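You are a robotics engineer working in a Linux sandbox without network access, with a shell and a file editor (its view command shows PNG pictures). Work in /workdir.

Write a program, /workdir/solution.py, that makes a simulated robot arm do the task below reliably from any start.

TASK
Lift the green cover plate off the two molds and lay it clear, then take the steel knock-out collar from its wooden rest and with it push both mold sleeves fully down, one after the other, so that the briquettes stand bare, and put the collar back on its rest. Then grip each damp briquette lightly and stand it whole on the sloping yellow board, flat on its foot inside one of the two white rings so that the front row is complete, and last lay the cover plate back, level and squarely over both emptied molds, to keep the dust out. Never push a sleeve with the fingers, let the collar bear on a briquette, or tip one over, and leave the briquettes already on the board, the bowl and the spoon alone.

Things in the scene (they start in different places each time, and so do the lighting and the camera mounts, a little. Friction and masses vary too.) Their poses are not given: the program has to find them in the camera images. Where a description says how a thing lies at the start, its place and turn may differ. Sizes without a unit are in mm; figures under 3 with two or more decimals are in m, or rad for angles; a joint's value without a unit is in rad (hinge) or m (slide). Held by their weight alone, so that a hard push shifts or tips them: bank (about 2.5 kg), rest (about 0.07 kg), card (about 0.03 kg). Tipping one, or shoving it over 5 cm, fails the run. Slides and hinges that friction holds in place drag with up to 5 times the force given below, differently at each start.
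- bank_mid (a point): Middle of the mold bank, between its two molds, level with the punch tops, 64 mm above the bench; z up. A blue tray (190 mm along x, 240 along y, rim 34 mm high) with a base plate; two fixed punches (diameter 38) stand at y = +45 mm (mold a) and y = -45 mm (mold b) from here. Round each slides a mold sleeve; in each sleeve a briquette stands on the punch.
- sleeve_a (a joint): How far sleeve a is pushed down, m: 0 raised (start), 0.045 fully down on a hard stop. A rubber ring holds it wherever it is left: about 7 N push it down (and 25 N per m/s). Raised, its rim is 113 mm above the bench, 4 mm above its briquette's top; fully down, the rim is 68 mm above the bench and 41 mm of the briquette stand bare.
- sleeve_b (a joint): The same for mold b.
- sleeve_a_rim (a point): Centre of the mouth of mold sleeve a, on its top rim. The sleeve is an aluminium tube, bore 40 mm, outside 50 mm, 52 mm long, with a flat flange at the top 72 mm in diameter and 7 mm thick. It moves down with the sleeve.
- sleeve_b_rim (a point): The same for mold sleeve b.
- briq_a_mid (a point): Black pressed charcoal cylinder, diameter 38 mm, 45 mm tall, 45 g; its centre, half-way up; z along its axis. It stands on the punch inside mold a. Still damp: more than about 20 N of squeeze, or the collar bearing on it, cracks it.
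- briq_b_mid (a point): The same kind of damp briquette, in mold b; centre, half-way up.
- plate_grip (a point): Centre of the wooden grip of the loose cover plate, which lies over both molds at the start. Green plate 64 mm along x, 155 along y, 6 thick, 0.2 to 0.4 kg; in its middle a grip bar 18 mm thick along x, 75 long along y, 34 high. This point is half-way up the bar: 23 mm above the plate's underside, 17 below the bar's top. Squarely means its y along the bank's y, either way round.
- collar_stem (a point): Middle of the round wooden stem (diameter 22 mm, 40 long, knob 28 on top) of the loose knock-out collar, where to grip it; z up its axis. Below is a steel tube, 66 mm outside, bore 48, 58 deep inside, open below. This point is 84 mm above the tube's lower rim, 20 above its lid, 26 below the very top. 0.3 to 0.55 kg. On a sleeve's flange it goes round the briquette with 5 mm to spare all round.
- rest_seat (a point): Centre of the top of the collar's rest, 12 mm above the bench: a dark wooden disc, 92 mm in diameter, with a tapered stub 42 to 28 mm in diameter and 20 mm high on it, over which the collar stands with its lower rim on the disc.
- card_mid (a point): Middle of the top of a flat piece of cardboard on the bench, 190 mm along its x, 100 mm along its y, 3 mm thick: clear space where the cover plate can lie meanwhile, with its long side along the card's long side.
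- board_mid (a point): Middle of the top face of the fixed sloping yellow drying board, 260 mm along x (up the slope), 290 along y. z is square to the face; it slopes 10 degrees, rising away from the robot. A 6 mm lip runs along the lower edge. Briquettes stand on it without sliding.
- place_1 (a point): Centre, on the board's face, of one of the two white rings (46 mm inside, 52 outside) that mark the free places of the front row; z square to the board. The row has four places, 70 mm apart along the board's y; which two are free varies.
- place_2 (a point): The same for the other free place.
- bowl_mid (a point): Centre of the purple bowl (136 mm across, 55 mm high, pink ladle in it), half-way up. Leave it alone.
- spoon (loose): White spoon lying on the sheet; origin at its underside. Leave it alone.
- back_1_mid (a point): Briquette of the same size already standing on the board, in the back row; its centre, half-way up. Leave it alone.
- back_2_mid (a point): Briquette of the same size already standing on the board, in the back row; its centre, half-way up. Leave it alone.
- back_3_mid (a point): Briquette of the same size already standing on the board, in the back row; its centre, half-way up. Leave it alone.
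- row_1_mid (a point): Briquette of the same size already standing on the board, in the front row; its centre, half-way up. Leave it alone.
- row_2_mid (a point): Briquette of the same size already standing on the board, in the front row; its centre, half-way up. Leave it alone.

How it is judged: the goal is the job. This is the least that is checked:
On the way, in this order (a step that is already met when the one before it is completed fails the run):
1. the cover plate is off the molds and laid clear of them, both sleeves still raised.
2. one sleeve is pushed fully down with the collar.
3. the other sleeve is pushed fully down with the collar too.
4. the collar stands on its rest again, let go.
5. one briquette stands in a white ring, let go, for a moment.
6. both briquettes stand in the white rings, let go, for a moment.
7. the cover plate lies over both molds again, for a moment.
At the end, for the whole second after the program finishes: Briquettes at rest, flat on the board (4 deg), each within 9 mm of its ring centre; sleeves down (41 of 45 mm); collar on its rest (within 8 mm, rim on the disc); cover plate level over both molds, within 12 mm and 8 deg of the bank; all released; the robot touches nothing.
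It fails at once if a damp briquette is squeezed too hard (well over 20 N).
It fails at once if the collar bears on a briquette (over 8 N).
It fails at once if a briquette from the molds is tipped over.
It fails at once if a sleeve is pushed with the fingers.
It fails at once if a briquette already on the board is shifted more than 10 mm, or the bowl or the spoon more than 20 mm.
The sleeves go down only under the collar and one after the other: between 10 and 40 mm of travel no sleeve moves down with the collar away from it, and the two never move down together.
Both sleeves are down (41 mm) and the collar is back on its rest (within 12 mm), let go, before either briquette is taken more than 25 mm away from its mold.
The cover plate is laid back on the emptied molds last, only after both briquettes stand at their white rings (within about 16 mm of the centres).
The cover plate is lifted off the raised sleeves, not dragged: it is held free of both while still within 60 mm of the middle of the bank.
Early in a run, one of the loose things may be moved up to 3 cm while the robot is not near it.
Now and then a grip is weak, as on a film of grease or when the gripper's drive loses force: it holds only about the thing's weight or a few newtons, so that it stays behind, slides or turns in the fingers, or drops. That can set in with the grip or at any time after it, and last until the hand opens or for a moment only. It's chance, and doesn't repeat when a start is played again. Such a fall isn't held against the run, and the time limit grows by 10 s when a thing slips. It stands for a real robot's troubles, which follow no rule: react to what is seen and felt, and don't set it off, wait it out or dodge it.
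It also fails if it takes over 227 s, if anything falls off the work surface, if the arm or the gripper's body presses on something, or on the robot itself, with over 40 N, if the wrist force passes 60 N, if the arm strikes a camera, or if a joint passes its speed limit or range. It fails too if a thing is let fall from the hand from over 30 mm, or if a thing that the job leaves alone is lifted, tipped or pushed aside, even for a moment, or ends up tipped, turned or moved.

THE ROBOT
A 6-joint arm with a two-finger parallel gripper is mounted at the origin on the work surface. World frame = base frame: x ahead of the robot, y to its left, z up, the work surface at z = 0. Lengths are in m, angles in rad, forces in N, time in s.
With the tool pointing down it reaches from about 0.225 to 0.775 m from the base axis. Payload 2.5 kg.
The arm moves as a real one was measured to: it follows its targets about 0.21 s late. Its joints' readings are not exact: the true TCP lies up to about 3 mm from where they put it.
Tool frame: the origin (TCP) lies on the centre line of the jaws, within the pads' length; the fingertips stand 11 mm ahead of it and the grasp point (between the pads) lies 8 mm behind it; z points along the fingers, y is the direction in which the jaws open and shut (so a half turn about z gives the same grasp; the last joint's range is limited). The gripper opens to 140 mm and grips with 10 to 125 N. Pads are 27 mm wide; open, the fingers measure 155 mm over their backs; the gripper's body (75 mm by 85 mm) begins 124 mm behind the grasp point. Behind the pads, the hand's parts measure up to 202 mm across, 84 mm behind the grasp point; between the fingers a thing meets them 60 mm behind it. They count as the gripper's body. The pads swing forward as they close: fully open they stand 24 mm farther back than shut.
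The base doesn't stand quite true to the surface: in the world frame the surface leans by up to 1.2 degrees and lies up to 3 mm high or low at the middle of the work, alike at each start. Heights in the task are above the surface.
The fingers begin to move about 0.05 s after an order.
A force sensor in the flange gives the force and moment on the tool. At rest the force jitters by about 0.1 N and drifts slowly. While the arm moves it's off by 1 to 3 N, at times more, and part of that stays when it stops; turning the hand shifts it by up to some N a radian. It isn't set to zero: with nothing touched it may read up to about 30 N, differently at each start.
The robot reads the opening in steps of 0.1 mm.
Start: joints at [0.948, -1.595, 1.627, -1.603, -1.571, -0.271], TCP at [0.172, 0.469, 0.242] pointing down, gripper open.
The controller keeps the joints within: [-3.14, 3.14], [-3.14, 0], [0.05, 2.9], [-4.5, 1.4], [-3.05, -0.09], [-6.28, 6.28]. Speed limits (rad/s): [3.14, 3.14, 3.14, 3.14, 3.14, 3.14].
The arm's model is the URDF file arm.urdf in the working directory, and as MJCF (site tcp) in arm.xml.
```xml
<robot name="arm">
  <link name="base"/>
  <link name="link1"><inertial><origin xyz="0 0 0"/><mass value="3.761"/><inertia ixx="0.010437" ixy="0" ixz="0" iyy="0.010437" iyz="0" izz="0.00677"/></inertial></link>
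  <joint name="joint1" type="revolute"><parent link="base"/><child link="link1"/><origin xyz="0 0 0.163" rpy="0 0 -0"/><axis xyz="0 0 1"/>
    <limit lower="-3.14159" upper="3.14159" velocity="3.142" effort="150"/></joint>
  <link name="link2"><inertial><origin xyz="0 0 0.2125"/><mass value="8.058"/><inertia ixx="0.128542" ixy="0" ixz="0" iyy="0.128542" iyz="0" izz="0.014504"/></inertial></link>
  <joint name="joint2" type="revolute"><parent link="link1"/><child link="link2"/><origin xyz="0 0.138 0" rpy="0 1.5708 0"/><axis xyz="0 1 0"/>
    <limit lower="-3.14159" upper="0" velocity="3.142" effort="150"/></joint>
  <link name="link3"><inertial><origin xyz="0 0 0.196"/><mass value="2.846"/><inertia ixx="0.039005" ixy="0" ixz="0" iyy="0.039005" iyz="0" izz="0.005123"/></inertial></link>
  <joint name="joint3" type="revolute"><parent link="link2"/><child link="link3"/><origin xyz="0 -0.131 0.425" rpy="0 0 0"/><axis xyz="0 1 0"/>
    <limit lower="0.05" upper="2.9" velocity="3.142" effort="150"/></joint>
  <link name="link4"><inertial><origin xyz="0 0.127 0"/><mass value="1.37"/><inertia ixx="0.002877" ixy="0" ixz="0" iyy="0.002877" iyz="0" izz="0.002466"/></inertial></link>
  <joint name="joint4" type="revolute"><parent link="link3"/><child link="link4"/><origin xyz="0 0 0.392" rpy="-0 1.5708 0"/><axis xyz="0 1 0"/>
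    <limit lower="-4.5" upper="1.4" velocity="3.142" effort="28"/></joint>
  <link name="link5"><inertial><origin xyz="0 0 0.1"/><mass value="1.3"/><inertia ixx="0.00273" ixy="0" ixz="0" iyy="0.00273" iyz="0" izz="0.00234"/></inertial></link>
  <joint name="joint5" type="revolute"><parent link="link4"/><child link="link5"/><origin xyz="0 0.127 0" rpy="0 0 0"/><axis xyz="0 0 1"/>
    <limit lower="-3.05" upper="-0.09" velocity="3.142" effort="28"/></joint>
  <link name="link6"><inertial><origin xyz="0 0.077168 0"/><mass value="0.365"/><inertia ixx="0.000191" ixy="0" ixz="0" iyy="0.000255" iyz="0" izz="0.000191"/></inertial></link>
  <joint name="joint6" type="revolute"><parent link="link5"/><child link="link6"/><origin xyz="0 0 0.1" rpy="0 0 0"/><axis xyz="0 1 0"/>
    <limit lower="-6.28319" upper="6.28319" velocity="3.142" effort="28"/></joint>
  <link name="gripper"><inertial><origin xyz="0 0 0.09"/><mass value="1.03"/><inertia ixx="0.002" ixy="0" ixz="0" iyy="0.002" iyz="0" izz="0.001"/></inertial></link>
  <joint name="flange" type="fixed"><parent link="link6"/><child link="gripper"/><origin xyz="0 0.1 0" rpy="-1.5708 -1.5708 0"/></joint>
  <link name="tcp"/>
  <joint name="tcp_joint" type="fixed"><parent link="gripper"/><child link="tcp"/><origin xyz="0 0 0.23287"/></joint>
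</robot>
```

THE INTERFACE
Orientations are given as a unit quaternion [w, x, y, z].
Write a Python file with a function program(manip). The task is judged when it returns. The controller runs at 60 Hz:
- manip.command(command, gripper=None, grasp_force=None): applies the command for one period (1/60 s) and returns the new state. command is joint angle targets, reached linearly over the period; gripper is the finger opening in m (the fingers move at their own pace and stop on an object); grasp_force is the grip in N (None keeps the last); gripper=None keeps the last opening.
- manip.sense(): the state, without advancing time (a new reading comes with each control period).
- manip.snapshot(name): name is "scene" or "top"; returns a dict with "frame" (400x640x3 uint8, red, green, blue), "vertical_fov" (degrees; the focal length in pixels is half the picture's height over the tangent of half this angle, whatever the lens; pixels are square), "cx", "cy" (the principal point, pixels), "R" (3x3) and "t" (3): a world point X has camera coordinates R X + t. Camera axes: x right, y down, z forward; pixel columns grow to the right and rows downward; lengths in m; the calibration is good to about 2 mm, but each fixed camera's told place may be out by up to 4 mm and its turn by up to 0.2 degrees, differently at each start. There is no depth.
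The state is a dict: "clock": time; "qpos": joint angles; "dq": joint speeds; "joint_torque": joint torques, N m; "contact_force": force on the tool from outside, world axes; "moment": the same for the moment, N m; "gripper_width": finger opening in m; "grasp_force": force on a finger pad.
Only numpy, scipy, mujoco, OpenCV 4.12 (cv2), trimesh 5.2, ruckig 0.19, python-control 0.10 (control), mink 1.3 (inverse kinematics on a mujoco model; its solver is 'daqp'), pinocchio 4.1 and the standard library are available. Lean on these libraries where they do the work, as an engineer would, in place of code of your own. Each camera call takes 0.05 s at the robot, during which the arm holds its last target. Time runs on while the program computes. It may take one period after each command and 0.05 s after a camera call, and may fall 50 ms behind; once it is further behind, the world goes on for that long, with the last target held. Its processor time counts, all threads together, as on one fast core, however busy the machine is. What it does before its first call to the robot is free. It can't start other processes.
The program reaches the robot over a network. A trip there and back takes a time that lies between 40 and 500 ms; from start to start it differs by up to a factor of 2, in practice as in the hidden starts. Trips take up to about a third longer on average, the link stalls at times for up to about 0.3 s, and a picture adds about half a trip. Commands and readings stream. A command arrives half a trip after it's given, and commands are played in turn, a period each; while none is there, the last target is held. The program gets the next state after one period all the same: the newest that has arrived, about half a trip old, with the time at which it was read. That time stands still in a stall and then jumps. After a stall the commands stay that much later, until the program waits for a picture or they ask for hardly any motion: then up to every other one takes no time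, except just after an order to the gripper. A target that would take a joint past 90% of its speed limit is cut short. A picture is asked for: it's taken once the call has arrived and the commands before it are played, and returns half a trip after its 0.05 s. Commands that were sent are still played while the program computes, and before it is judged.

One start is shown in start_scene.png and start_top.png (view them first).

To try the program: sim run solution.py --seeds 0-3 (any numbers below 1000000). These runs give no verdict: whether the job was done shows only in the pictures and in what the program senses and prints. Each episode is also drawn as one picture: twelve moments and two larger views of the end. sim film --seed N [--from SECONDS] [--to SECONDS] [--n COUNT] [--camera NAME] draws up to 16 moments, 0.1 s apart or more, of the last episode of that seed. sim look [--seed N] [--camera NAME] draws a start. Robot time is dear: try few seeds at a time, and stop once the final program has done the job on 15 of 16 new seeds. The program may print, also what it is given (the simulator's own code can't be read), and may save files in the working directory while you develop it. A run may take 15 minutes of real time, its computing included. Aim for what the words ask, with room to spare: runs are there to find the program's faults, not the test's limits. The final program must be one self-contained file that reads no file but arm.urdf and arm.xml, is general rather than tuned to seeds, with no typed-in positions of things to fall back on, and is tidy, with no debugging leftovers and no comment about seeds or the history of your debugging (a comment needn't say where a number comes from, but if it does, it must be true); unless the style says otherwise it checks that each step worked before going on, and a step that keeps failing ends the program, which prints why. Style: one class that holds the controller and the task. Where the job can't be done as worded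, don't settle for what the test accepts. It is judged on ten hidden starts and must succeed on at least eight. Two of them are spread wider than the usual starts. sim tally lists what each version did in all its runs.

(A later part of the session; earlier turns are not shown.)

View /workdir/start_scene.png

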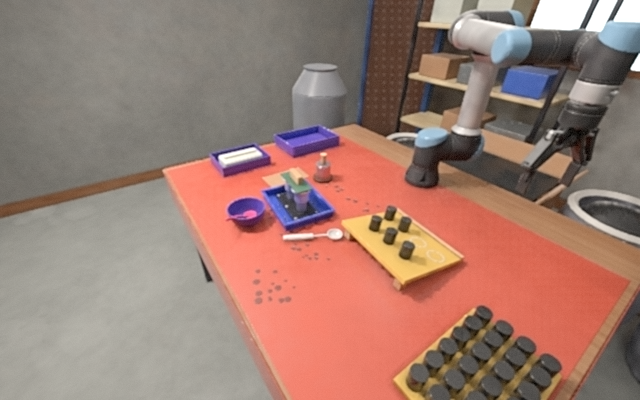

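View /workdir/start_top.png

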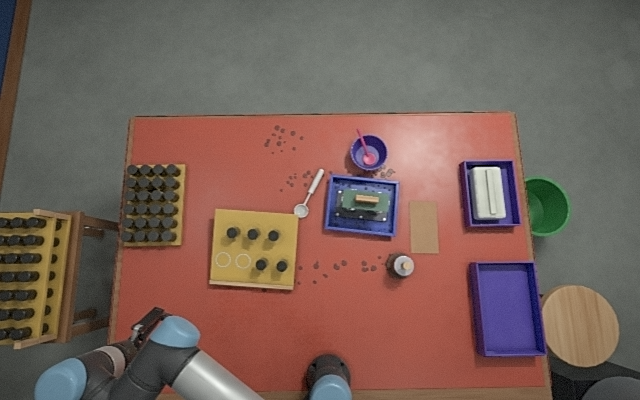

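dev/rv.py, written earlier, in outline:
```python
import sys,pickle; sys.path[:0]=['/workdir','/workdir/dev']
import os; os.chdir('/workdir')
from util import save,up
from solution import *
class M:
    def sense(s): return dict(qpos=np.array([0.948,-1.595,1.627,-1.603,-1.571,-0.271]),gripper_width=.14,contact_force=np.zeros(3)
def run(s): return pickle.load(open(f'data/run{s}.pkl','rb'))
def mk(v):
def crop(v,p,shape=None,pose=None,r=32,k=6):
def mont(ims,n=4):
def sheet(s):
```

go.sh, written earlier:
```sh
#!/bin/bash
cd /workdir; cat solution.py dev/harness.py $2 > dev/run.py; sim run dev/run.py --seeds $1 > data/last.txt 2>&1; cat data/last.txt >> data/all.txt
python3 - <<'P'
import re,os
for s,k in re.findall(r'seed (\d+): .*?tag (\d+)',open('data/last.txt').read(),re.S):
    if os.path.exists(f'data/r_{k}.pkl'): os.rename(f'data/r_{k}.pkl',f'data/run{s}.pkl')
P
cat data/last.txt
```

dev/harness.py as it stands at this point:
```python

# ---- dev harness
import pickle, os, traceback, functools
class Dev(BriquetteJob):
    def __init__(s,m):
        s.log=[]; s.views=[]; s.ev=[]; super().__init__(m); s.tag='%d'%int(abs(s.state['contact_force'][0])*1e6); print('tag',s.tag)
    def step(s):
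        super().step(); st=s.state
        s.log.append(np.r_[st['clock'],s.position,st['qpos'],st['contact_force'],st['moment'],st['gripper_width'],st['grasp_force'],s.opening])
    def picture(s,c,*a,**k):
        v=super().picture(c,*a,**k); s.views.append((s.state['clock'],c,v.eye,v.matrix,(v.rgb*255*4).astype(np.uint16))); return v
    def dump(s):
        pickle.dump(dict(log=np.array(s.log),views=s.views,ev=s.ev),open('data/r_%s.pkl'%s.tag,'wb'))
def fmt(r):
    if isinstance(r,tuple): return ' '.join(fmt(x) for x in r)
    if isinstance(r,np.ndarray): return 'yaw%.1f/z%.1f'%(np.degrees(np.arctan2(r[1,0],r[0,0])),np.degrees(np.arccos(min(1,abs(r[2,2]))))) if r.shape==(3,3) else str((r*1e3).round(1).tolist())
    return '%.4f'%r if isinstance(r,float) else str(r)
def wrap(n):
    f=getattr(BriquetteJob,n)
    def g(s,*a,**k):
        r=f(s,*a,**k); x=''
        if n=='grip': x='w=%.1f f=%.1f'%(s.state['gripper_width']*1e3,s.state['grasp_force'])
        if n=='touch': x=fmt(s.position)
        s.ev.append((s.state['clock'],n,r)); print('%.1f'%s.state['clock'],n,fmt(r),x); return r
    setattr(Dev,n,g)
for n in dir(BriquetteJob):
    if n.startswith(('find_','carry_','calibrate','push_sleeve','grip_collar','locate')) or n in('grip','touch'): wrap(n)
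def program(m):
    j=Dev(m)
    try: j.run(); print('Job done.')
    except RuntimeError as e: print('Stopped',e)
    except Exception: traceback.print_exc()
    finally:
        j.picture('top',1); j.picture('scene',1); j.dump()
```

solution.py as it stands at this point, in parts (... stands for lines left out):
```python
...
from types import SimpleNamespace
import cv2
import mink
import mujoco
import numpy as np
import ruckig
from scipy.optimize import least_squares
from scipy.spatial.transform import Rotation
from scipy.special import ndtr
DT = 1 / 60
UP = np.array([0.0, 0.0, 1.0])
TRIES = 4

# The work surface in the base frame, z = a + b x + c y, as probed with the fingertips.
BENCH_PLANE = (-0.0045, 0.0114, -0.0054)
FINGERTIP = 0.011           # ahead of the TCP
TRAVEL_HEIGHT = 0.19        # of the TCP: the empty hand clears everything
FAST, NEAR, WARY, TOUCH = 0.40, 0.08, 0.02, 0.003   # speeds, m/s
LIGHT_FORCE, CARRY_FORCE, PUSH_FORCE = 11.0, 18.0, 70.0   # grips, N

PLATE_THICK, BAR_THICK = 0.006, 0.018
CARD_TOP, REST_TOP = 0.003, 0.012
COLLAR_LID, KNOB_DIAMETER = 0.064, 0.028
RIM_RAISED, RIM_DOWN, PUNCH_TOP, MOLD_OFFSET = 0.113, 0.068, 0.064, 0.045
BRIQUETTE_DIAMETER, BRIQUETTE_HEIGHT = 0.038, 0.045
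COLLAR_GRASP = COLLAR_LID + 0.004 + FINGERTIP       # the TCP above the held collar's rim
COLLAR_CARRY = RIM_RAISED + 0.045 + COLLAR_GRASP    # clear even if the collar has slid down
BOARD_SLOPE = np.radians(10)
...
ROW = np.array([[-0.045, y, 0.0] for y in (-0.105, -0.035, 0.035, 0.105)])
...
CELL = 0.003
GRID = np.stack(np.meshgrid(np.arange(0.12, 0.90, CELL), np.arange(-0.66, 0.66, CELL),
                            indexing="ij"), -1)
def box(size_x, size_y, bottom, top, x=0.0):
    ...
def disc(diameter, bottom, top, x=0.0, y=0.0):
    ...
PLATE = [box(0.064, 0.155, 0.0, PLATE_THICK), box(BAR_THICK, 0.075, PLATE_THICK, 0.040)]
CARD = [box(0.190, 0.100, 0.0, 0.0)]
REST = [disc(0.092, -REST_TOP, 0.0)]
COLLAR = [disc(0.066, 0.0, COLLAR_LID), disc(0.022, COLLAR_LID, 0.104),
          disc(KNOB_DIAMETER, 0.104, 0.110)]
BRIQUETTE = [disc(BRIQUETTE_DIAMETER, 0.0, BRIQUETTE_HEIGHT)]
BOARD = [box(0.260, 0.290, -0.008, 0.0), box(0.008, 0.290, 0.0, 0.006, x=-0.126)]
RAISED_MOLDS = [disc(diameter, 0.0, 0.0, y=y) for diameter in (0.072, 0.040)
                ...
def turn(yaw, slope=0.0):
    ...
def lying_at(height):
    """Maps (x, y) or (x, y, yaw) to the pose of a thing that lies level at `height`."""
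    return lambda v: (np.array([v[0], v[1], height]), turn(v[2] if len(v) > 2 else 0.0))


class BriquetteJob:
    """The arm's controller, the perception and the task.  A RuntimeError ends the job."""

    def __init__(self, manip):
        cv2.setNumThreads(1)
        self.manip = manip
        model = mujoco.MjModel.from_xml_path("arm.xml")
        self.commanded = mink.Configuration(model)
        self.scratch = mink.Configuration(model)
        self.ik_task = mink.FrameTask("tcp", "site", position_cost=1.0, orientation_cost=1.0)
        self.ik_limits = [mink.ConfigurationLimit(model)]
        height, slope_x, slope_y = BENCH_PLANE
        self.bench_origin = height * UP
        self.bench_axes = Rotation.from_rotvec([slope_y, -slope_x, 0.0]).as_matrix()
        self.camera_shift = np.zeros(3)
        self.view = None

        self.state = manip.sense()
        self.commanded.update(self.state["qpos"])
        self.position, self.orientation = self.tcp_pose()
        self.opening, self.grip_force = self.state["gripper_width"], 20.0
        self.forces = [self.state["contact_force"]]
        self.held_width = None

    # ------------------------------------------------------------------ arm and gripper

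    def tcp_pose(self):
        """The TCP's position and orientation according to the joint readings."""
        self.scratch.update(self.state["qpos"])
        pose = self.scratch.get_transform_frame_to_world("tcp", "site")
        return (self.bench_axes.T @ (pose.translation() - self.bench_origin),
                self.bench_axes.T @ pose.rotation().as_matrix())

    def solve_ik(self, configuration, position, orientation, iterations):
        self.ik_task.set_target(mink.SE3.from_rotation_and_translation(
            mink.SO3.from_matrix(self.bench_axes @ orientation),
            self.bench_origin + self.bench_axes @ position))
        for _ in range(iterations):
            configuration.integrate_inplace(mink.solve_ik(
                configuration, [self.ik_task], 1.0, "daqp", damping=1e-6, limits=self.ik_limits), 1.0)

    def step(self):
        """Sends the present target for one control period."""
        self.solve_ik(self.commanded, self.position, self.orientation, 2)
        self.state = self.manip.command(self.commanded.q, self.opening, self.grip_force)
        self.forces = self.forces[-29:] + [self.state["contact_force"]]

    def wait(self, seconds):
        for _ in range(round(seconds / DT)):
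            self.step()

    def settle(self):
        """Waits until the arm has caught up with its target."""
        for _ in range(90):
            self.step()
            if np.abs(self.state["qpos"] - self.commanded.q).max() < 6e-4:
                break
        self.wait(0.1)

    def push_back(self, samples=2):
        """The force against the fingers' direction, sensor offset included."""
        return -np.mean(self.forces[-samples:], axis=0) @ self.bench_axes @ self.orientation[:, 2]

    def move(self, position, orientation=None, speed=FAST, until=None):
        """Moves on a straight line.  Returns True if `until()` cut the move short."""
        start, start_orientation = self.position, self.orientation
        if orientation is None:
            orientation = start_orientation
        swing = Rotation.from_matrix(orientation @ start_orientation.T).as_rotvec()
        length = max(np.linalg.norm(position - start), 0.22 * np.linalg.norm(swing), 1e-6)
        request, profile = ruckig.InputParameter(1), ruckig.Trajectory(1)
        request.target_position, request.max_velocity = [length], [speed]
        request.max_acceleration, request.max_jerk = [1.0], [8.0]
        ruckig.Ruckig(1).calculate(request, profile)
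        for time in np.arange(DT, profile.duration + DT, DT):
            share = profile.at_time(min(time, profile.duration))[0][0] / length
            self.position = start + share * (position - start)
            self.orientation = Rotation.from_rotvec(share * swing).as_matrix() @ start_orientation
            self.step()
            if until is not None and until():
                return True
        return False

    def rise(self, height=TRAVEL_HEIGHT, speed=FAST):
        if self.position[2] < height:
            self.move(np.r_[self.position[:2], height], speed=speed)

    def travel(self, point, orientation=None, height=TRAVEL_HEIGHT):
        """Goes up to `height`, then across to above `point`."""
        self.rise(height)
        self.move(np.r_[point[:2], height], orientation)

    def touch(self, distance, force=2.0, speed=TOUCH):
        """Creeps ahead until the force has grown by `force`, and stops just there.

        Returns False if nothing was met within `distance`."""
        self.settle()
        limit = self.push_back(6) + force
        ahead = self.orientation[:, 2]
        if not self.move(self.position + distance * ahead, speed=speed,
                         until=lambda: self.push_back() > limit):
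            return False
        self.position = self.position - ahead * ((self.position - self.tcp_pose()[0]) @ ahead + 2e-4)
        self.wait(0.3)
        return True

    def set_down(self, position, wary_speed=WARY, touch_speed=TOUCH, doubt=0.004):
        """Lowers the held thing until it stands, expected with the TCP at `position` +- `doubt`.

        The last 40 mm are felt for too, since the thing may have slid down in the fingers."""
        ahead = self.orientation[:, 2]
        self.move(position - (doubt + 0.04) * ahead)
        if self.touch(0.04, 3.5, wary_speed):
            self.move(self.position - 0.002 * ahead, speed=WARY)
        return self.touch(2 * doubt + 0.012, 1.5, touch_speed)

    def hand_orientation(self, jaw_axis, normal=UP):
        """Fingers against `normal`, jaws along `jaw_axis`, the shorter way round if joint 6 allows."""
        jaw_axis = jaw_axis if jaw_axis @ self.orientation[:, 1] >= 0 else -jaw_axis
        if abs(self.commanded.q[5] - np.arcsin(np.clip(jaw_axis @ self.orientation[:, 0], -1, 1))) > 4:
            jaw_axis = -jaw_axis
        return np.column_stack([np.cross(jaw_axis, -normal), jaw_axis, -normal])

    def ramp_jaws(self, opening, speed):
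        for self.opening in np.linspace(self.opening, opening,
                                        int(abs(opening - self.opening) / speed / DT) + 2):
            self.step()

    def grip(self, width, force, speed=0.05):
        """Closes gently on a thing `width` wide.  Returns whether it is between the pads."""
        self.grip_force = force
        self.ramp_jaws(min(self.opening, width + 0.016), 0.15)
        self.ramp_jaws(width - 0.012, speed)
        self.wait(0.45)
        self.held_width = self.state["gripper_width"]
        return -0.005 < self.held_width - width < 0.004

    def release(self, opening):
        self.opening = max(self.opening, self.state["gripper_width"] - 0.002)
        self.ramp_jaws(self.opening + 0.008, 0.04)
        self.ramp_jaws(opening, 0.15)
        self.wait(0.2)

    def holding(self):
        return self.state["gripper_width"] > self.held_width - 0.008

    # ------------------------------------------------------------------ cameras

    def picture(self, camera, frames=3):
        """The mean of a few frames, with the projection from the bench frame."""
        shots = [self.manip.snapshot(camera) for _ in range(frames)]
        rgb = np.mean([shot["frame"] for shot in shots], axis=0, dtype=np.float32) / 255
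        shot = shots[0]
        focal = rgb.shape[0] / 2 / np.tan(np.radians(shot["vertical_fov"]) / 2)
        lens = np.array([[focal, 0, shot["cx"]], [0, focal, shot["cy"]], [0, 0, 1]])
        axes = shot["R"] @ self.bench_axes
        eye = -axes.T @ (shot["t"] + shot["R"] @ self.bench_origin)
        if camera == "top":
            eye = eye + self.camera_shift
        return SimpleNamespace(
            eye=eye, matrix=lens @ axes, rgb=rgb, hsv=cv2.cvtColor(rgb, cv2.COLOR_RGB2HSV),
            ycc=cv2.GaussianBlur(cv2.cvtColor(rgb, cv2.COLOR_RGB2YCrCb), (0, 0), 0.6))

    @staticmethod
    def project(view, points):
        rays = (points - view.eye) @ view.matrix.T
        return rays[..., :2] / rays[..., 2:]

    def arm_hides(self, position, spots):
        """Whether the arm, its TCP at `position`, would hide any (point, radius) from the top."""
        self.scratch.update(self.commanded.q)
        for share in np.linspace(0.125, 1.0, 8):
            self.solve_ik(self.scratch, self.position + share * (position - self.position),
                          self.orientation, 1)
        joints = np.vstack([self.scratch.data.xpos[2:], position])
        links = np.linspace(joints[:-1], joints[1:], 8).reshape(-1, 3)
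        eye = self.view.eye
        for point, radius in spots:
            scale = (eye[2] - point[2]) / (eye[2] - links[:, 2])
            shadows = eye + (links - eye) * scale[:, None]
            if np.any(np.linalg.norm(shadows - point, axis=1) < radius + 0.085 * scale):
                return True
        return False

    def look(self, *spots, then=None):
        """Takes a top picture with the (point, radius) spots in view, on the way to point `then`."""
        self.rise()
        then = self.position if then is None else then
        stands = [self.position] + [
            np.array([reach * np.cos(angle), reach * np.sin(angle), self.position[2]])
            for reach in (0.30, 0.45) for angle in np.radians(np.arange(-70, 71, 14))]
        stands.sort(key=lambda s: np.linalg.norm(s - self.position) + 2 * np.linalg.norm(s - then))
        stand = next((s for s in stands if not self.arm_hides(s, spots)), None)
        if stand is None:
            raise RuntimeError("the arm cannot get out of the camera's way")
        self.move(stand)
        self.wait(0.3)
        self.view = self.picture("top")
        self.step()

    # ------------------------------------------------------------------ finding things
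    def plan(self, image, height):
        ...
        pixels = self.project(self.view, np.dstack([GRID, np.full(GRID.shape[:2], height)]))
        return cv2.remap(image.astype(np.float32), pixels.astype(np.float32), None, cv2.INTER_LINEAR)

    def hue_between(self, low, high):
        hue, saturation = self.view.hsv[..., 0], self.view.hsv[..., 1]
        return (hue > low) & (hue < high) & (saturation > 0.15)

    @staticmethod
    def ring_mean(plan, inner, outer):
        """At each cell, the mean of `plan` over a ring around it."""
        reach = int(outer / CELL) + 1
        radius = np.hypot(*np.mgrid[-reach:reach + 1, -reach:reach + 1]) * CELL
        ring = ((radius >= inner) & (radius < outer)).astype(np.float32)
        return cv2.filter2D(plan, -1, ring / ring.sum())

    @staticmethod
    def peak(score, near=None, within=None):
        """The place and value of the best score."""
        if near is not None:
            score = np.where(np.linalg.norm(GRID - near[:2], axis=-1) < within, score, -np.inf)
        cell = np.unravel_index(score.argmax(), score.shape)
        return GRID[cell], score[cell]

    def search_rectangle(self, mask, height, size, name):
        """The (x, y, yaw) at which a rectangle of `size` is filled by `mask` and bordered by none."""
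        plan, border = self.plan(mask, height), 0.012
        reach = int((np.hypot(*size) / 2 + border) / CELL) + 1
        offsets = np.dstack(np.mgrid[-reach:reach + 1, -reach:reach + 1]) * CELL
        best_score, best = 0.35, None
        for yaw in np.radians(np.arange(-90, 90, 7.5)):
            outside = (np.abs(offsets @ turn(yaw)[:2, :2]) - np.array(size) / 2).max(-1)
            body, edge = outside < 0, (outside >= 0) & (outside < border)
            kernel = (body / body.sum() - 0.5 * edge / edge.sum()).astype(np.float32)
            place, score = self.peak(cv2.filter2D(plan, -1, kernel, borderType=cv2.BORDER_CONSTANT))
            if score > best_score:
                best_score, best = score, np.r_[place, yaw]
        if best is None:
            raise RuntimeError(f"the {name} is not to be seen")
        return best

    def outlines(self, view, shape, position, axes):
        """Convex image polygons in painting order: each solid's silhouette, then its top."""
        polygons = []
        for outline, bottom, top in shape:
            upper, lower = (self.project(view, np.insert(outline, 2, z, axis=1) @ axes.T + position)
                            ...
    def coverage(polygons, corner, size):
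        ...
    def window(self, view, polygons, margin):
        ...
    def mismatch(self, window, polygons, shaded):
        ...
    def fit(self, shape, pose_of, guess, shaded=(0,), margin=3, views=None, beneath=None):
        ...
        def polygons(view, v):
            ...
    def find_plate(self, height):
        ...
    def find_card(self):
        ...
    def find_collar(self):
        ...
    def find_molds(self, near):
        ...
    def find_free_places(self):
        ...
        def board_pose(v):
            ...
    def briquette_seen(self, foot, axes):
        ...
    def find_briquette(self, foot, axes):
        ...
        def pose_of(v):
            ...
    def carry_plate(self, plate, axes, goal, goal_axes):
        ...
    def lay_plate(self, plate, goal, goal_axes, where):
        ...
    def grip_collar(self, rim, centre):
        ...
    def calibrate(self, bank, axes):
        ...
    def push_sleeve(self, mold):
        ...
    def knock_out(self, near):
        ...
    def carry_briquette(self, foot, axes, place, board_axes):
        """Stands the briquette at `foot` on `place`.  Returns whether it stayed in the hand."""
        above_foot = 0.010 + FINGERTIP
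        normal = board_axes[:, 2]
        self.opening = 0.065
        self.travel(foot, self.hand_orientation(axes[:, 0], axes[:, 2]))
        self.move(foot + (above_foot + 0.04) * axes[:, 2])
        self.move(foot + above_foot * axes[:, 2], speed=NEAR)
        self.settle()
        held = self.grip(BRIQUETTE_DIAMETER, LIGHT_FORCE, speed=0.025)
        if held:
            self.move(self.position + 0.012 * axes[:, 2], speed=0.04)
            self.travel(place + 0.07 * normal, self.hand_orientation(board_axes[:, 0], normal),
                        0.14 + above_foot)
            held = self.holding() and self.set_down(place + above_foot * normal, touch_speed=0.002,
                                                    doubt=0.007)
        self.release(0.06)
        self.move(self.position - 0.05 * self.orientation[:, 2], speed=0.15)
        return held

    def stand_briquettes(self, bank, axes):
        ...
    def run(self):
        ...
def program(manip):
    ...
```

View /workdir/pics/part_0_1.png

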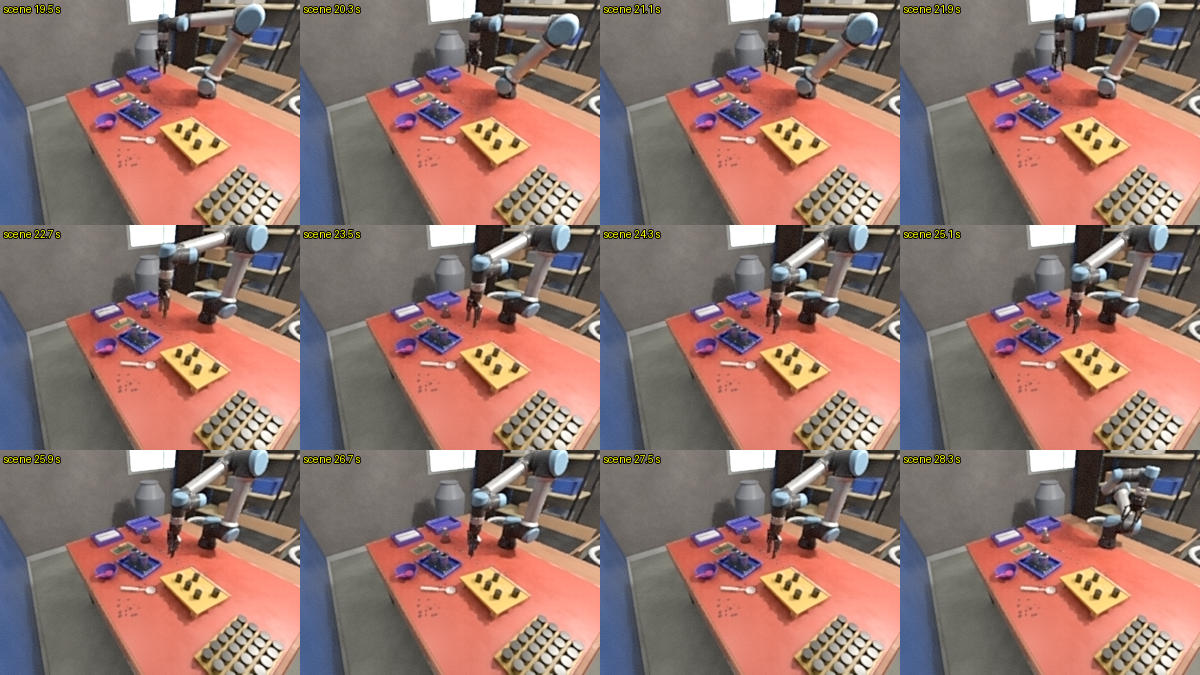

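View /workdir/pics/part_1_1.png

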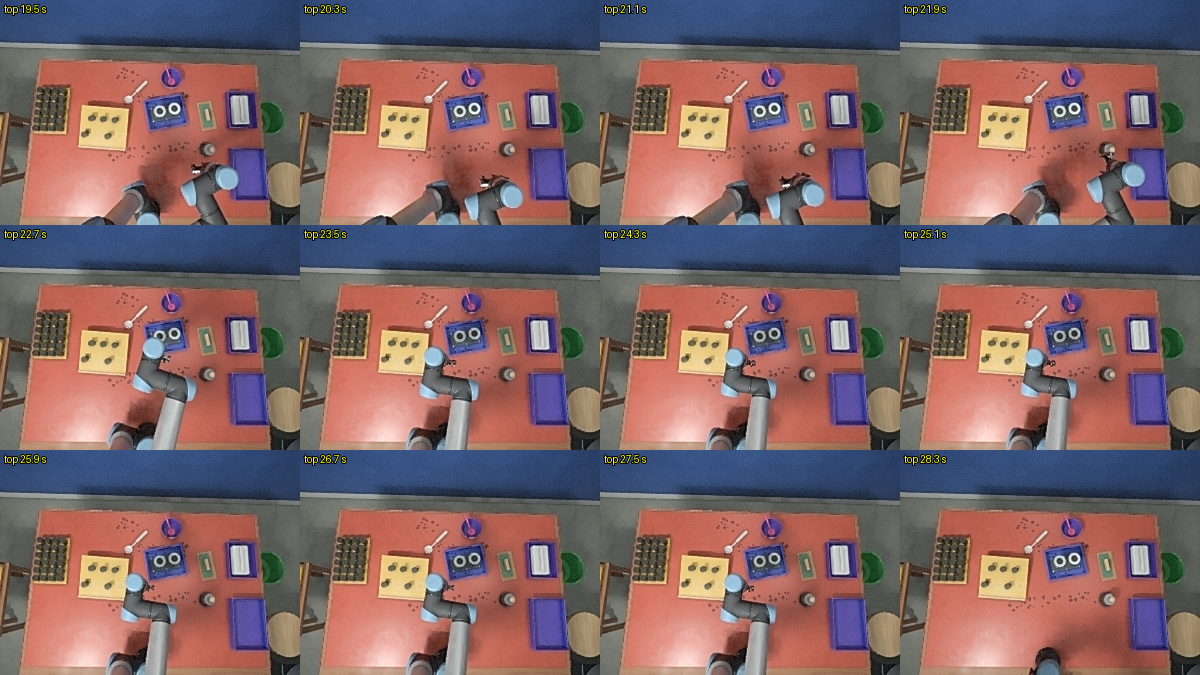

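```bash
cd /workdir/dev; python3 -c "
from rv import *
for s in (0,2,3,4):
    L=run(s)['log']; print(s,L[:,4:10].min(0),L[:,4:10].max(0))
    g=L[:,17]; k=np.nonzero((abs(np.diff(g))>.8)&(g[1:]>5)&(g[:-1]>5)&(np.diff(L[:,18])==0))[0]; print(L[k,0])
"
cat > t4.py <<'E'
from rv import *
ims=[]
for s in (2,3,4):
    r=run(s); V=list(map(mk,r['views'])); ev=r['ev']
    bank,axes=[e[2] for e in ev if e[1]=='find_molds'][0]; J.view=v=[v for v in V if 39<v.t<45][0]
    rim=bank+MOLD_OFFSET*axes[:,1]+RIM_RAISED*UP; B=(RAISED_MOLDS,bank+RIM_RAISED*UP,axes); out=[]
    for sh,shaded,b in [(COLLAR,(0,5,6),B),(COLLAR,(0,),B),(COLLAR,(0,1),None),(COLLAR,(0,1,5,6,7,9),B),([disc(.028,.11,.11)],(0,),None),([disc(.066,.064,.064)]+COLLAR[1:],(0,1),None)]:
        x=J.fit(sh,lying_at(RIM_RAISED),rim[:2],shaded=shaded,beneath=b); out.append((rim[:2]-x)*1e3)
        if len(out)==1: ims+=[crop(v,rim,r=24,k=8),crop(v,rim,COLLAR,lying_at(RIM_RAISED)(x),r=24,k=8)]
    print(s,*out)
    L=r['log']
    for t,n,res in ev:
        if n=='grip' and t>86 and t<120:
            a=L[np.searchsorted(L[:,0],t-2.2)]; b=L[np.searchsorted(L[:,0],t)]; print('  briq grip dF',(b-a)[10:13],'dM',(b-a)[13:16])
save('/tmp/a.png',mont(ims))
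E
python3 t4.py
```

View /tmp/a.png

```text
0 [-1.54 -2.32  1.45 -2.36 -1.69 -5.54] [ 0.95 -1.19  2.32 -1.6  -1.47 -0.27]
[39.19 76.86]
2 [-1.54 -2.14  1.27 -2.29 -1.67 -1.92] [ 0.95 -1.07  2.14 -1.57 -1.48  2.13]
[15.94 24.95 28.89 28.91 38.96 52.23 52.23 83.51]
3 [-1.29 -1.87  1.03 -2.35 -1.65 -2.14] [ 0.95 -0.94  2.07 -1.57 -1.45  1.98]
[ 51.1   82.03 132.66 132.68]
4 [-1.29 -2.15  1.49 -2.35 -1.65 -4.22] [ 0.95 -1.21  2.17 -1.43 -1.47 -0.27]
[38.28 51.32 82.73]
2 [-2.25  0.6 ] [-2.09  0.54] [-2.14  0.26] [-1.73  1.07] [-2.72  0.81] [-2.35  0.77]
  briq grip dF [-0.3   0.12  1.3 ] dM [ 0.06  0.1  -0.  ]
  briq grip dF [-0.83  0.46  0.76] dM [ 0.04  0.05 -0.01]
3 [-1.41 -0.27] [-1.16  0.03] [-1.21 -0.63] [-0.43  0.69] [-1.95  0.2 ] [-1.28  0.35]
  briq grip dF [-0.16 -0.44  1.93] dM [ 0.07 -0.01  0.01]
  briq grip dF [ 1.25 -0.39  1.49] dM [ 0.07 -0.36 -0.  ]
4 [ 0.15 -0.44] [-1.12  0.89] [ 1.35 -0.12] [-2.73  1.51] [-1.77  1.64] [-1.65  1.04]
  briq grip dF [4.75 0.92 2.73] dM [-0.24 -1.73  0.  ]
  briq grip dF [ 8.58 -1.5   2.33] dM [-0.41 -2.77  0.01]
```

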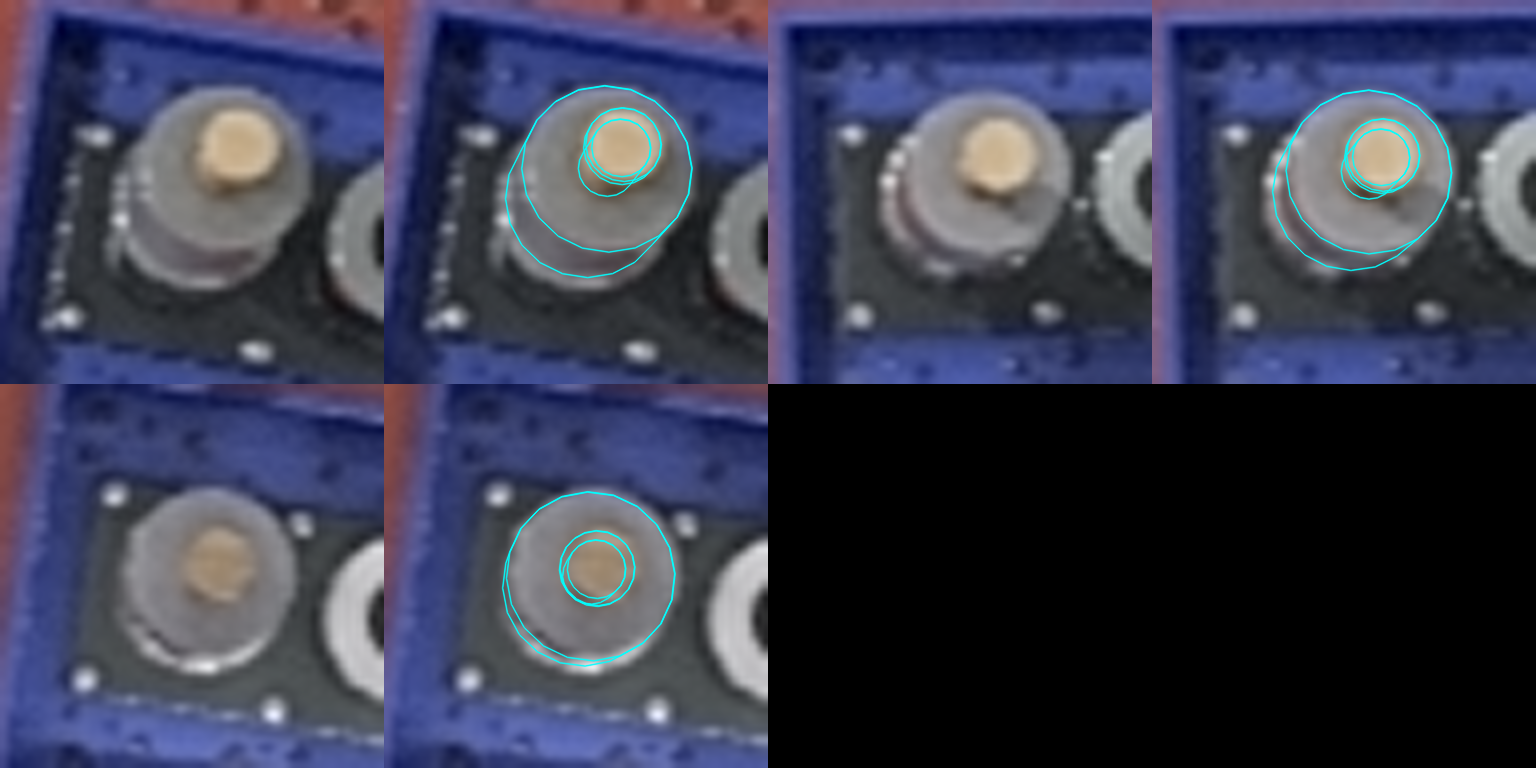

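```bash
cd /workdir; cat > dev/ed.py <<'E'
t=open('/workdir/solution.py').read()
def rep(a,b):
    global t
    assert t.count(a)>=1,a
    t=t.replace(a,b)
def between(a,b,new):
    global t
    i=t.index(a); j=t.index(b,i); t=t[:i]+new+t[j:]
def done(): open('/workdir/solution.py','w').write(t)
E
cd dev; python3 - <<'E'
from ed import *
between("    def hand_orientation","    def release",'''    @staticmethod
    def hand_orientation(jaw_axis, normal=UP):
        """Fingers against `normal`, jaws along `jaw_axis`, the way round that cannot wind up joint 6."""
        jaw_axis = jaw_axis if jaw_axis[0] + jaw_axis[1] >= 0 else -jaw_axis
        return np.column_stack([np.cross(jaw_axis, -normal), jaw_axis, -normal])

    def ramp_jaws(self, opening, speed):
        for self.opening in np.linspace(self.opening, opening,
                                        int(abs(opening - self.opening) / speed / DT) + 2):
            self.step()

    def grip(self, width, force):
        """Closes on a thing `width` wide.  Returns whether it is between the pads."""
        self.grip_force = force
        self.ramp_jaws(min(self.opening, width + 0.016), 0.15)
        self.ramp_jaws(width - 0.012, 0.05)
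        self.wait(0.3)
        self.held_width = self.state["gripper_width"]
        return -0.005 < self.held_width - width < 0.004

    def grip_lightly(self, width):
        """Like grip, but slowly, and the hand gives way to the pad that meets the thing first."""
        self.grip_force = LIGHT_FORCE
        self.ramp_jaws(width + 0.008, 0.06)
        free, across = np.mean(self.forces[-6:], axis=0), self.orientation[:, 1]
        for self.opening in np.linspace(self.opening, width - 0.006, round(1.4 / DT)):
            side_force = (self.forces[-1] - free) @ self.bench_axes @ across
            if abs(side_force) > 1.5:
                self.position = self.position + np.sign(side_force) * TOUCH * DT * across
            self.step()
        return self.grip(width, LIGHT_FORCE)

''')
rep("self.grip(BRIQUETTE_DIAMETER, LIGHT_FORCE, speed=0.025)","self.grip_lightly(BRIQUETTE_DIAMETER)")
rep("= 11.0, 18.0","= 10.0, 18.0")
done()
E
cd ..; python3 - <<'E'
t=open('dev/harness.py').read()
t=t.replace("n in('grip','touch')","n in('grip','touch','grip_lightly')").replace("""        r=f(s,*a,**k); x=''""","""        p0=s.position.copy(); r=f(s,*a,**k); x=''
        if n=='grip_lightly': x='gave '+fmt(s.position-p0)
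        if n=='touch' and not r and len(a)>2 and a[2]>.01: return r""")
t=t.replace("""        s.log.append(np""","""        if s.log and st['grasp_force']<.8*s.log[-1][17] and s.log[-1][17]>5 and s.opening<st['gripper_width']-.005 and s.log[-10][18]==s.opening: print('%.2f SLIP? f %.1f->%.1f w %.1f'%(st['clock'],s.log[-1][17],st['grasp_force'],st['gripper_width']*1e3),fmt(s.position))
        if len(s.log)%600==599: s.dump_log()
        s.log.append(np""").replace("    def dump(s):","    def dump_log(s): pass\n    def dump(s):")
open('dev/harness.py','w').write(t)
E
time dev/go.sh 1,5-11 | grep -v -e find_briq -e drawn -e "grip_collar True" -e "carry_.* True" -e "push_sleeve True"
```

```text
seed 1: ran (145.5 s, 1.26 s of it while the program computed)
  peaks (forces smoothed over 0.04 s; joint_speed as a share of its limit): {'wrist_N': 12.96, 'joint_speed': 0.71}
  printed:
    tag 1176475
    0.0 find_plate [593.5, -101.1, 113.0] yaw11.4/z0.0 
    0.0 find_card [582.1, -375.0, 3.0] yaw10.0/z0.0 
    3.0 find_plate [592.8, -101.1, 113.0] yaw12.1/z0.0 
    6.8 grip True w=17.3 f=17.7
    14.8 touch True [582.1, -375.0, 26.2]
    18.3 find_plate [581.7, -369.1, 3.0] yaw-80.1/z0.0 
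    18.3 find_collar [365.0, -359.2, 12.0] 
    20.2 find_collar [364.6, -359.8, 12.0] 
    20.2 find_molds [594.1, -100.8, 0.0] yaw11.4/z0.0 
    24.0 grip True w=26.7 f=17.5
    27.7 grip True w=26.7 f=17.5
    36.9 touch True [585.2, -56.7, 192.2]
    43.5 grip True w=26.7 f=17.5
    43.5 calibrate [0.2, 1.5, 0.0] 
    49.9 touch True [585.5, -55.2, 192.4]
    travel 0.0453588712190873
    65.1 touch True [603.3, -143.4, 192.7]
    travel 0.04557999976049454
    81.5 touch True [364.6, -359.8, 91.8]
    84.8 find_collar [363.4, -357.4, 12.0] 
    85.6 find_free_places [[437.4, 182.4, 36.0], [446.4, 322.1, 36.0]] yaw-3.7/z10.0 
    92.3 grip True w=37.5 f=9.8
    92.3 grip_lightly True gave [0.0, 0.0, 0.0]
    102.5 touch True [442.5, 322.3, 57.8]
    placed [ 2.05137973 -1.83462065  0.38167066]
    111.7 grip True w=37.5 f=9.8
    111.7 grip_lightly True gave [0.0, 0.0, 0.0]
    122.0 touch True [433.6, 182.6, 57.3]
    placed [ 2.41377376 -2.3263687   0.45098748]
    126.8 find_plate [581.3, -344.7, 3.0] yaw-78.3/z0.0 
    131.7 grip True w=17.3 f=18.5
    140.5 touch True [594.4, -99.3, 90.1]
    143.8 find_plate [593.5, -97.4, 68.0] yaw11.9/z0.0 
    Job done.
seed 5: ran (54.83 s, 0.76 s of it while the program computed)
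  peaks (forces smoothed over 0.04 s; joint_speed as a share of its limit): {'wrist_N': 12.03, 'joint_speed': 0.67}
  printed:
    tag 1810004
    0.0 find_plate [587.4, -27.9, 113.0] yaw-5.2/z0.0 
    0.0 find_card [660.5, -262.2, 3.0] yaw-4.8/z0.0 
    2.8 find_plate [587.7, -27.9, 113.0] yaw-5.0/z0.0 
    6.9 grip True w=17.3 f=18.4
    14.8 touch True [660.5, -262.2, 26.0]
    18.3 find_plate [656.9, -263.5, 3.0] yaw84.8/z0.0 
    18.3 find_collar [510.5, -249.7, 12.0] 
    20.0 find_collar [510.5, -249.7, 12.0] 
    20.0 find_molds [587.5, -28.2, 0.0] yaw-5.4/z0.0 
    23.8 grip True w=26.7 f=17.5
    27.4 grip True w=26.7 f=17.5
    36.4 touch True [591.7, 16.6, 192.3]
    43.2 grip True w=26.7 f=17.5
    43.2 calibrate [-0.3, 0.7, 0.0] 
    43.96 SLIP? f 14.8->0.9 w 22.4 [591.4, 17.3, 237.0]
    45.6 touch True [591.4, 17.3, 233.6]
    48.2 touch True [591.4, 17.3, 231.7]
    travel 0.04289748357337381
    53.2 push_sleeve False 
    Stopped a sleeve did not go down
seed 6: ran (143.7 s, 1.17 s of it while the program computed)
  peaks (forces smoothed over 0.04 s; joint_speed as a share of its limit): {'wrist_N': 13.6, 'joint_speed': 0.73}
  printed:
    tag 4265215
    0.0 find_plate [554.1, -67.3, 113.0] yaw-2.8/z0.0 
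    0.0 find_card [540.9, -327.7, 3.0] yaw0.2/z0.0 
    2.7 find_plate [554.1, -66.6, 113.0] yaw-2.7/z0.0 
    6.7 grip True w=17.3 f=18.3
    14.6 touch True [540.9, -327.7, 26.1]
    18.0 find_plate [540.5, -330.6, 3.0] yaw-90.0/z0.0 
    18.0 find_collar [386.6, -313.2, 12.0] 
    19.8 find_collar [386.9, -313.0, 12.0] 
    19.8 find_molds [555.2, -67.7, 0.0] yaw-3.1/z0.0 
    23.6 grip True w=26.7 f=17.5
    27.3 grip True w=26.7 f=17.5
    36.6 touch True [557.6, -22.7, 192.1]
    43.4 grip True w=26.7 f=17.5
    43.4 calibrate [0.0, -0.4, 0.0] 
    49.9 touch True [557.6, -23.1, 192.4]
    travel 0.04515114484553337
    64.7 touch True [552.8, -112.9, 192.7]
    travel 0.04536984439649708
    80.4 touch True [386.9, -313.0, 91.9]
    83.5 find_collar [386.5, -313.2, 12.0] 
    84.3 find_free_places [[515.2, 192.6, 35.9], [493.4, 401.5, 35.9]] yaw6.0/z10.0 
    91.2 grip True w=37.5 f=9.7
    91.2 grip_lightly True gave [0.0, 0.0, 0.0]
    101.5 touch True [489.5, 401.1, 58.0]
    placed [ 2.45987049 -1.09228528  0.41136773]
    110.8 grip True w=37.5 f=9.7
    110.8 grip_lightly True gave [0.0, 0.0, 0.0]
    120.7 touch True [511.4, 192.2, 57.7]
    placed [ 2.0916769  -0.76339951  0.35282609]
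    125.2 find_plate [544.0, -354.4, 3.0] yaw-91.9/z0.0 
    130.1 grip True w=17.3 f=18.4
    138.8 touch True [555.2, -68.0, 89.9]
    142.0 find_plate [555.5, -69.7, 68.0] yaw-2.7/z0.0 
    Job done.
seed 7: stopped at 127.18 s: the force at the wrist passed 60 N (127.18 s, 1.12 s of it while the program computed)
  peaks (forces smoothed over 0.04 s; joint_speed as a share of its limit): {'wrist_N': 64.98, 'joint_speed': 0.66}
  printed:
    tag 2374375
    0.0 find_plate [465.1, -79.1, 113.0] yaw-6.6/z0.0 
    0.0 find_card [595.3, -330.7, 3.0] yaw-13.1/z0.0 
    3.0 find_plate [465.1, -79.2, 113.0] yaw-6.7/z0.0 
    6.8 grip True w=17.3 f=17.9
    14.9 touch True [595.3, -330.7, 26.1]
    18.4 find_plate [594.8, -332.7, 3.0] yaw76.3/z0.0 
    18.4 find_collar [546.0, -417.4, 12.0] 
    19.4 find_collar [546.0, -417.4, 12.0] 
    19.4 find_molds [465.3, -80.0, 0.0] yaw-6.9/z0.0 
    23.2 grip True w=26.7 f=17.5
    26.9 grip True w=26.7 f=17.5
    36.5 touch True [470.7, -35.3, 191.5]
    43.0 grip True w=26.7 f=17.5
    43.0 calibrate [-1.9, 0.1, 0.0] 
    49.6 touch True [468.8, -35.2, 192.4]
    travel 0.045077039739079255
    64.1 touch True [457.9, -124.6, 192.7]
    travel 0.0453523763825599
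    79.4 touch True [546.0, -417.4, 92.5]
    82.7 find_collar [544.2, -416.6, 12.0] 
    83.5 find_free_places [[564.6, 269.3, 35.9], [547.9, 408.3, 35.9]] yaw6.9/z10.0 
    89.8 grip True w=37.5 f=9.7
    89.8 grip_lightly True gave [-0.0, 0.0, 0.0]
    100.1 touch True [544.1, 407.8, 57.7]
    placed [-0.30486554 -2.22352407 -0.100214  ]
    109.4 grip True w=37.5 f=9.7
    109.4 grip_lightly True gave [0.0, 0.0, 0.0]
    119.7 touch True [560.9, 268.9, 57.5]
    placed [-0.31771391 -1.4742878  -0.08667911]
    124.4 find_plate [596.5, -351.8, 3.0] yaw72.0/z0.0 
seed 8: ran (146.64 s, 1.36 s of it while the program computed)
  peaks (forces smoothed over 0.04 s; joint_speed as a share of its limit): {'wrist_N': 13.99, 'joint_speed': 0.63}
  printed:
    tag 233175
    0.0 find_plate [446.5, 40.9, 113.0] yaw6.9/z0.0 
    0.0 find_card [575.7, -399.0, 3.0] yaw-1.1/z0.0 
    3.1 find_plate [448.2, 40.8, 113.0] yaw7.3/z0.0 
    7.0 grip True w=17.3 f=17.9
    14.5 touch True [575.7, -399.0, 29.6]
    18.2 find_plate [569.1, -402.9, 3.0] yaw-90.7/z0.0 
    18.2 find_collar [378.6, -329.0, 12.0] 
    20.1 find_collar [378.5, -328.0, 12.0] 
    20.1 find_molds [447.4, 41.9, 0.0] yaw7.0/z0.0 
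    23.8 grip True w=26.7 f=17.5
    27.5 grip True w=26.7 f=17.5
    37.1 touch True [441.9, 86.5, 192.0]
    43.9 grip True w=26.7 f=17.5
    43.9 calibrate [-2.7, 1.3, 0.0] 
    50.5 touch True [439.2, 87.9, 192.4]
    travel 0.04527111170161949
    65.6 touch True [450.1, -1.5, 192.6]
    travel 0.04548097598101475
    81.6 touch True [378.5, -328.0, 92.0]
    84.8 find_collar [374.9, -327.3, 12.0] 
    85.8 find_free_places [[429.3, 252.2, 36.1], [434.1, 392.1, 36.1]] yaw-2.0/z10.0 
    92.8 grip True w=37.5 f=9.7
    92.8 grip_lightly True gave [0.0, 0.0, 0.0]
    102.8 touch True [430.3, 392.2, 58.0]
    placed [1.09596202 0.06754071 0.19272545]
    111.8 grip True w=37.5 f=10.0
    111.8 grip_lightly True gave [0.5, 0.1, 0.0]
    121.8 touch True [425.5, 252.3, 57.7]
    placed [1.63986867 0.19696441 0.28779163]
    127.5 find_plate [558.2, -421.4, 3.0] yaw-86.6/z0.0 
    132.3 grip True w=17.3 f=18.8
    141.5 touch True [444.6, 43.2, 89.5]
    144.8 find_plate [445.1, 38.2, 68.0] yaw7.3/z0.0 
    Job done.
seed 9: ran (11.47 s, 0.33 s of it while the program computed)
  peaks (forces smoothed over 0.04 s; joint_speed as a share of its limit): {'wrist_N': 2.83, 'joint_speed': 0.65}
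  printed:
    tag 4339374
    0.0 find_plate [508.2, -36.4, 113.0] yaw7.2/z0.0 
    0.0 find_card [574.9, -417.7, 3.0] yaw5.4/z0.0 
    2.8 find_plate [507.1, -36.3, 113.0] yaw8.0/z0.0 
    6.7 grip True w=17.3 f=18.2
    7.65 SLIP? f 17.4->10.4 w 14.4 [507.1, -36.4, 175.0]
    9.8 carry_plate False 
    Stopped the plate slipped
seed 10: ran (149.57 s, 1.01 s of it while the program computed)
  peaks (forces smoothed over 0.04 s; joint_speed as a share of its limit): {'wrist_N': 13.12, 'joint_speed': 0.67}
  printed:
    tag 2936844
    0.0 find_plate [643.9, -113.5, 113.0] yaw-9.1/z0.0 
    0.0 find_card [617.6, -316.5, 3.0] yaw-0.7/z0.0 
    3.3 find_plate [643.3, -113.1, 113.0] yaw-9.2/z0.0 
    7.3 grip True w=17.3 f=18.4
    15.3 touch True [617.6, -316.5, 26.1]
    19.0 find_plate [612.0, -315.2, 3.0] yaw-91.2/z0.0 
    19.0 find_collar [444.5, -327.4, 12.0] 
    20.9 find_collar [444.5, -327.3, 12.0] 
    20.9 find_molds [643.8, -113.8, 0.0] yaw-9.1/z0.0 
    24.6 grip True w=26.7 f=17.5
    28.4 grip True w=26.7 f=17.5
    37.6 touch True [650.9, -69.4, 192.5]
    44.5 grip True w=26.7 f=17.5
    44.5 calibrate [-0.4, 0.3, 0.0] 
    50.9 touch True [650.5, -69.0, 192.5]
    travel 0.04552632370365142
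    66.6 touch True [636.4, -157.9, 192.7]
    travel 0.045737079603127256
    83.2 touch True [444.5, -327.3, 91.8]
    86.5 find_collar [442.9, -326.6, 12.0] 
    87.3 find_free_places [[602.1, 199.3, 33.1], [598.4, 339.3, 33.1]] yaw1.5/z10.0 
    94.0 grip True w=37.5 f=9.7
    94.0 grip_lightly True gave [1.7, -0.3, 0.0]
    95.39 SLIP? f 10.0->7.4 w 37.5 [649.4, -51.3, 161.0]
    108.5 touch True [596.0, 339.2, 46.9]
    placed [-0.40279093 -0.54394466 -0.0735168 ]
    118.1 grip True w=37.5 f=9.6
    118.1 grip_lightly True gave [2.4, -0.4, 0.0]
    119.28 SLIP? f 10.0->5.1 w 37.7 [638.8, -158.1, 161.0]
    125.3 touch True [597.2, 199.2, 61.3]
    placed [-0.67468465 -0.97126777 -0.12342091]
    130.8 find_plate [601.1, -293.9, 3.0] yaw82.9/z0.0 
    135.8 grip True w=17.3 f=18.7
    144.3 touch True [643.4, -113.5, 90.2]
    147.8 find_plate [640.2, -116.4, 68.0] yaw-9.1/z0.0 
    Job done.
seed 11: ran (151.93 s, 1.23 s of it while the program computed)
  peaks (forces smoothed over 0.04 s; joint_speed as a share of its limit): {'wrist_N': 12.96, 'joint_speed': 0.62}
  printed:
    tag 6596387
    0.0 find_plate [405.1, -187.8, 113.0] yaw-11.9/z0.0 
    0.0 find_card [592.7, -405.1, 3.0] yaw10.5/z0.0 
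    3.5 find_plate [404.7, -187.6, 113.0] yaw-12.1/z0.0 
    7.2 grip True w=17.3 f=17.8
    15.3 touch True [592.7, -405.1, 26.6]
    19.0 find_plate [583.1, -410.5, 3.0] yaw-79.3/z0.0 
    23.6 grip True w=17.3 f=18.9
    31.3 touch True [592.7, -405.1, 25.3]
    35.0 find_plate [592.6, -409.1, 3.0] yaw-79.2/z0.0 
    35.0 find_collar [363.5, -407.3, 12.0] 
    37.2 find_collar [360.1, -408.0, 12.0] 
    37.2 find_molds [405.4, -187.9, 0.0] yaw-11.7/z0.0 
    41.1 grip True w=26.7 f=17.5
    44.8 grip True w=26.7 f=17.5
    54.0 touch True [414.6, -143.8, 191.8]
    60.6 grip True w=26.7 f=17.5
    60.6 calibrate [-0.5, -0.4, 0.0] 
    67.2 touch True [414.1, -144.2, 192.4]
    travel 0.04542321903850896
    82.5 touch True [395.9, -232.3, 192.7]
    travel 0.04556362579047901
    98.2 touch True [360.1, -408.0, 92.3]
    101.6 find_collar [358.2, -408.3, 12.0] 
    102.6 find_free_places [[573.5, 290.4, 31.5], [561.7, 429.9, 31.5]] yaw4.9/z10.0 
    109.3 grip True w=37.5 f=10.2
    109.3 grip_lightly True gave [1.1, -0.2, 0.0]
    117.6 touch True [557.1, 429.5, 57.9]
    placed [-1.18959906  1.50218923 -0.18660887]
    127.5 grip True w=37.5 f=10.2
    127.5 grip_lightly True gave [1.2, -0.2, 0.0]
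    135.9 touch True [569.0, 290.0, 57.5]
    placed [-1.05677404  1.4790517  -0.16361711]
    141.3 find_plate [592.8, -430.9, 3.0] yaw-77.7/z0.0 
    146.5 grip True w=17.6 f=14.1
    147.43 SLIP? f 12.1->0.0 w 11.9 [592.8, -430.9, 126.4]
    150.1 carry_plate False 
    Stopped the plate slipped
8 run

real	11m35.341s
user	0m0.110s
sys	0m0.040s
```

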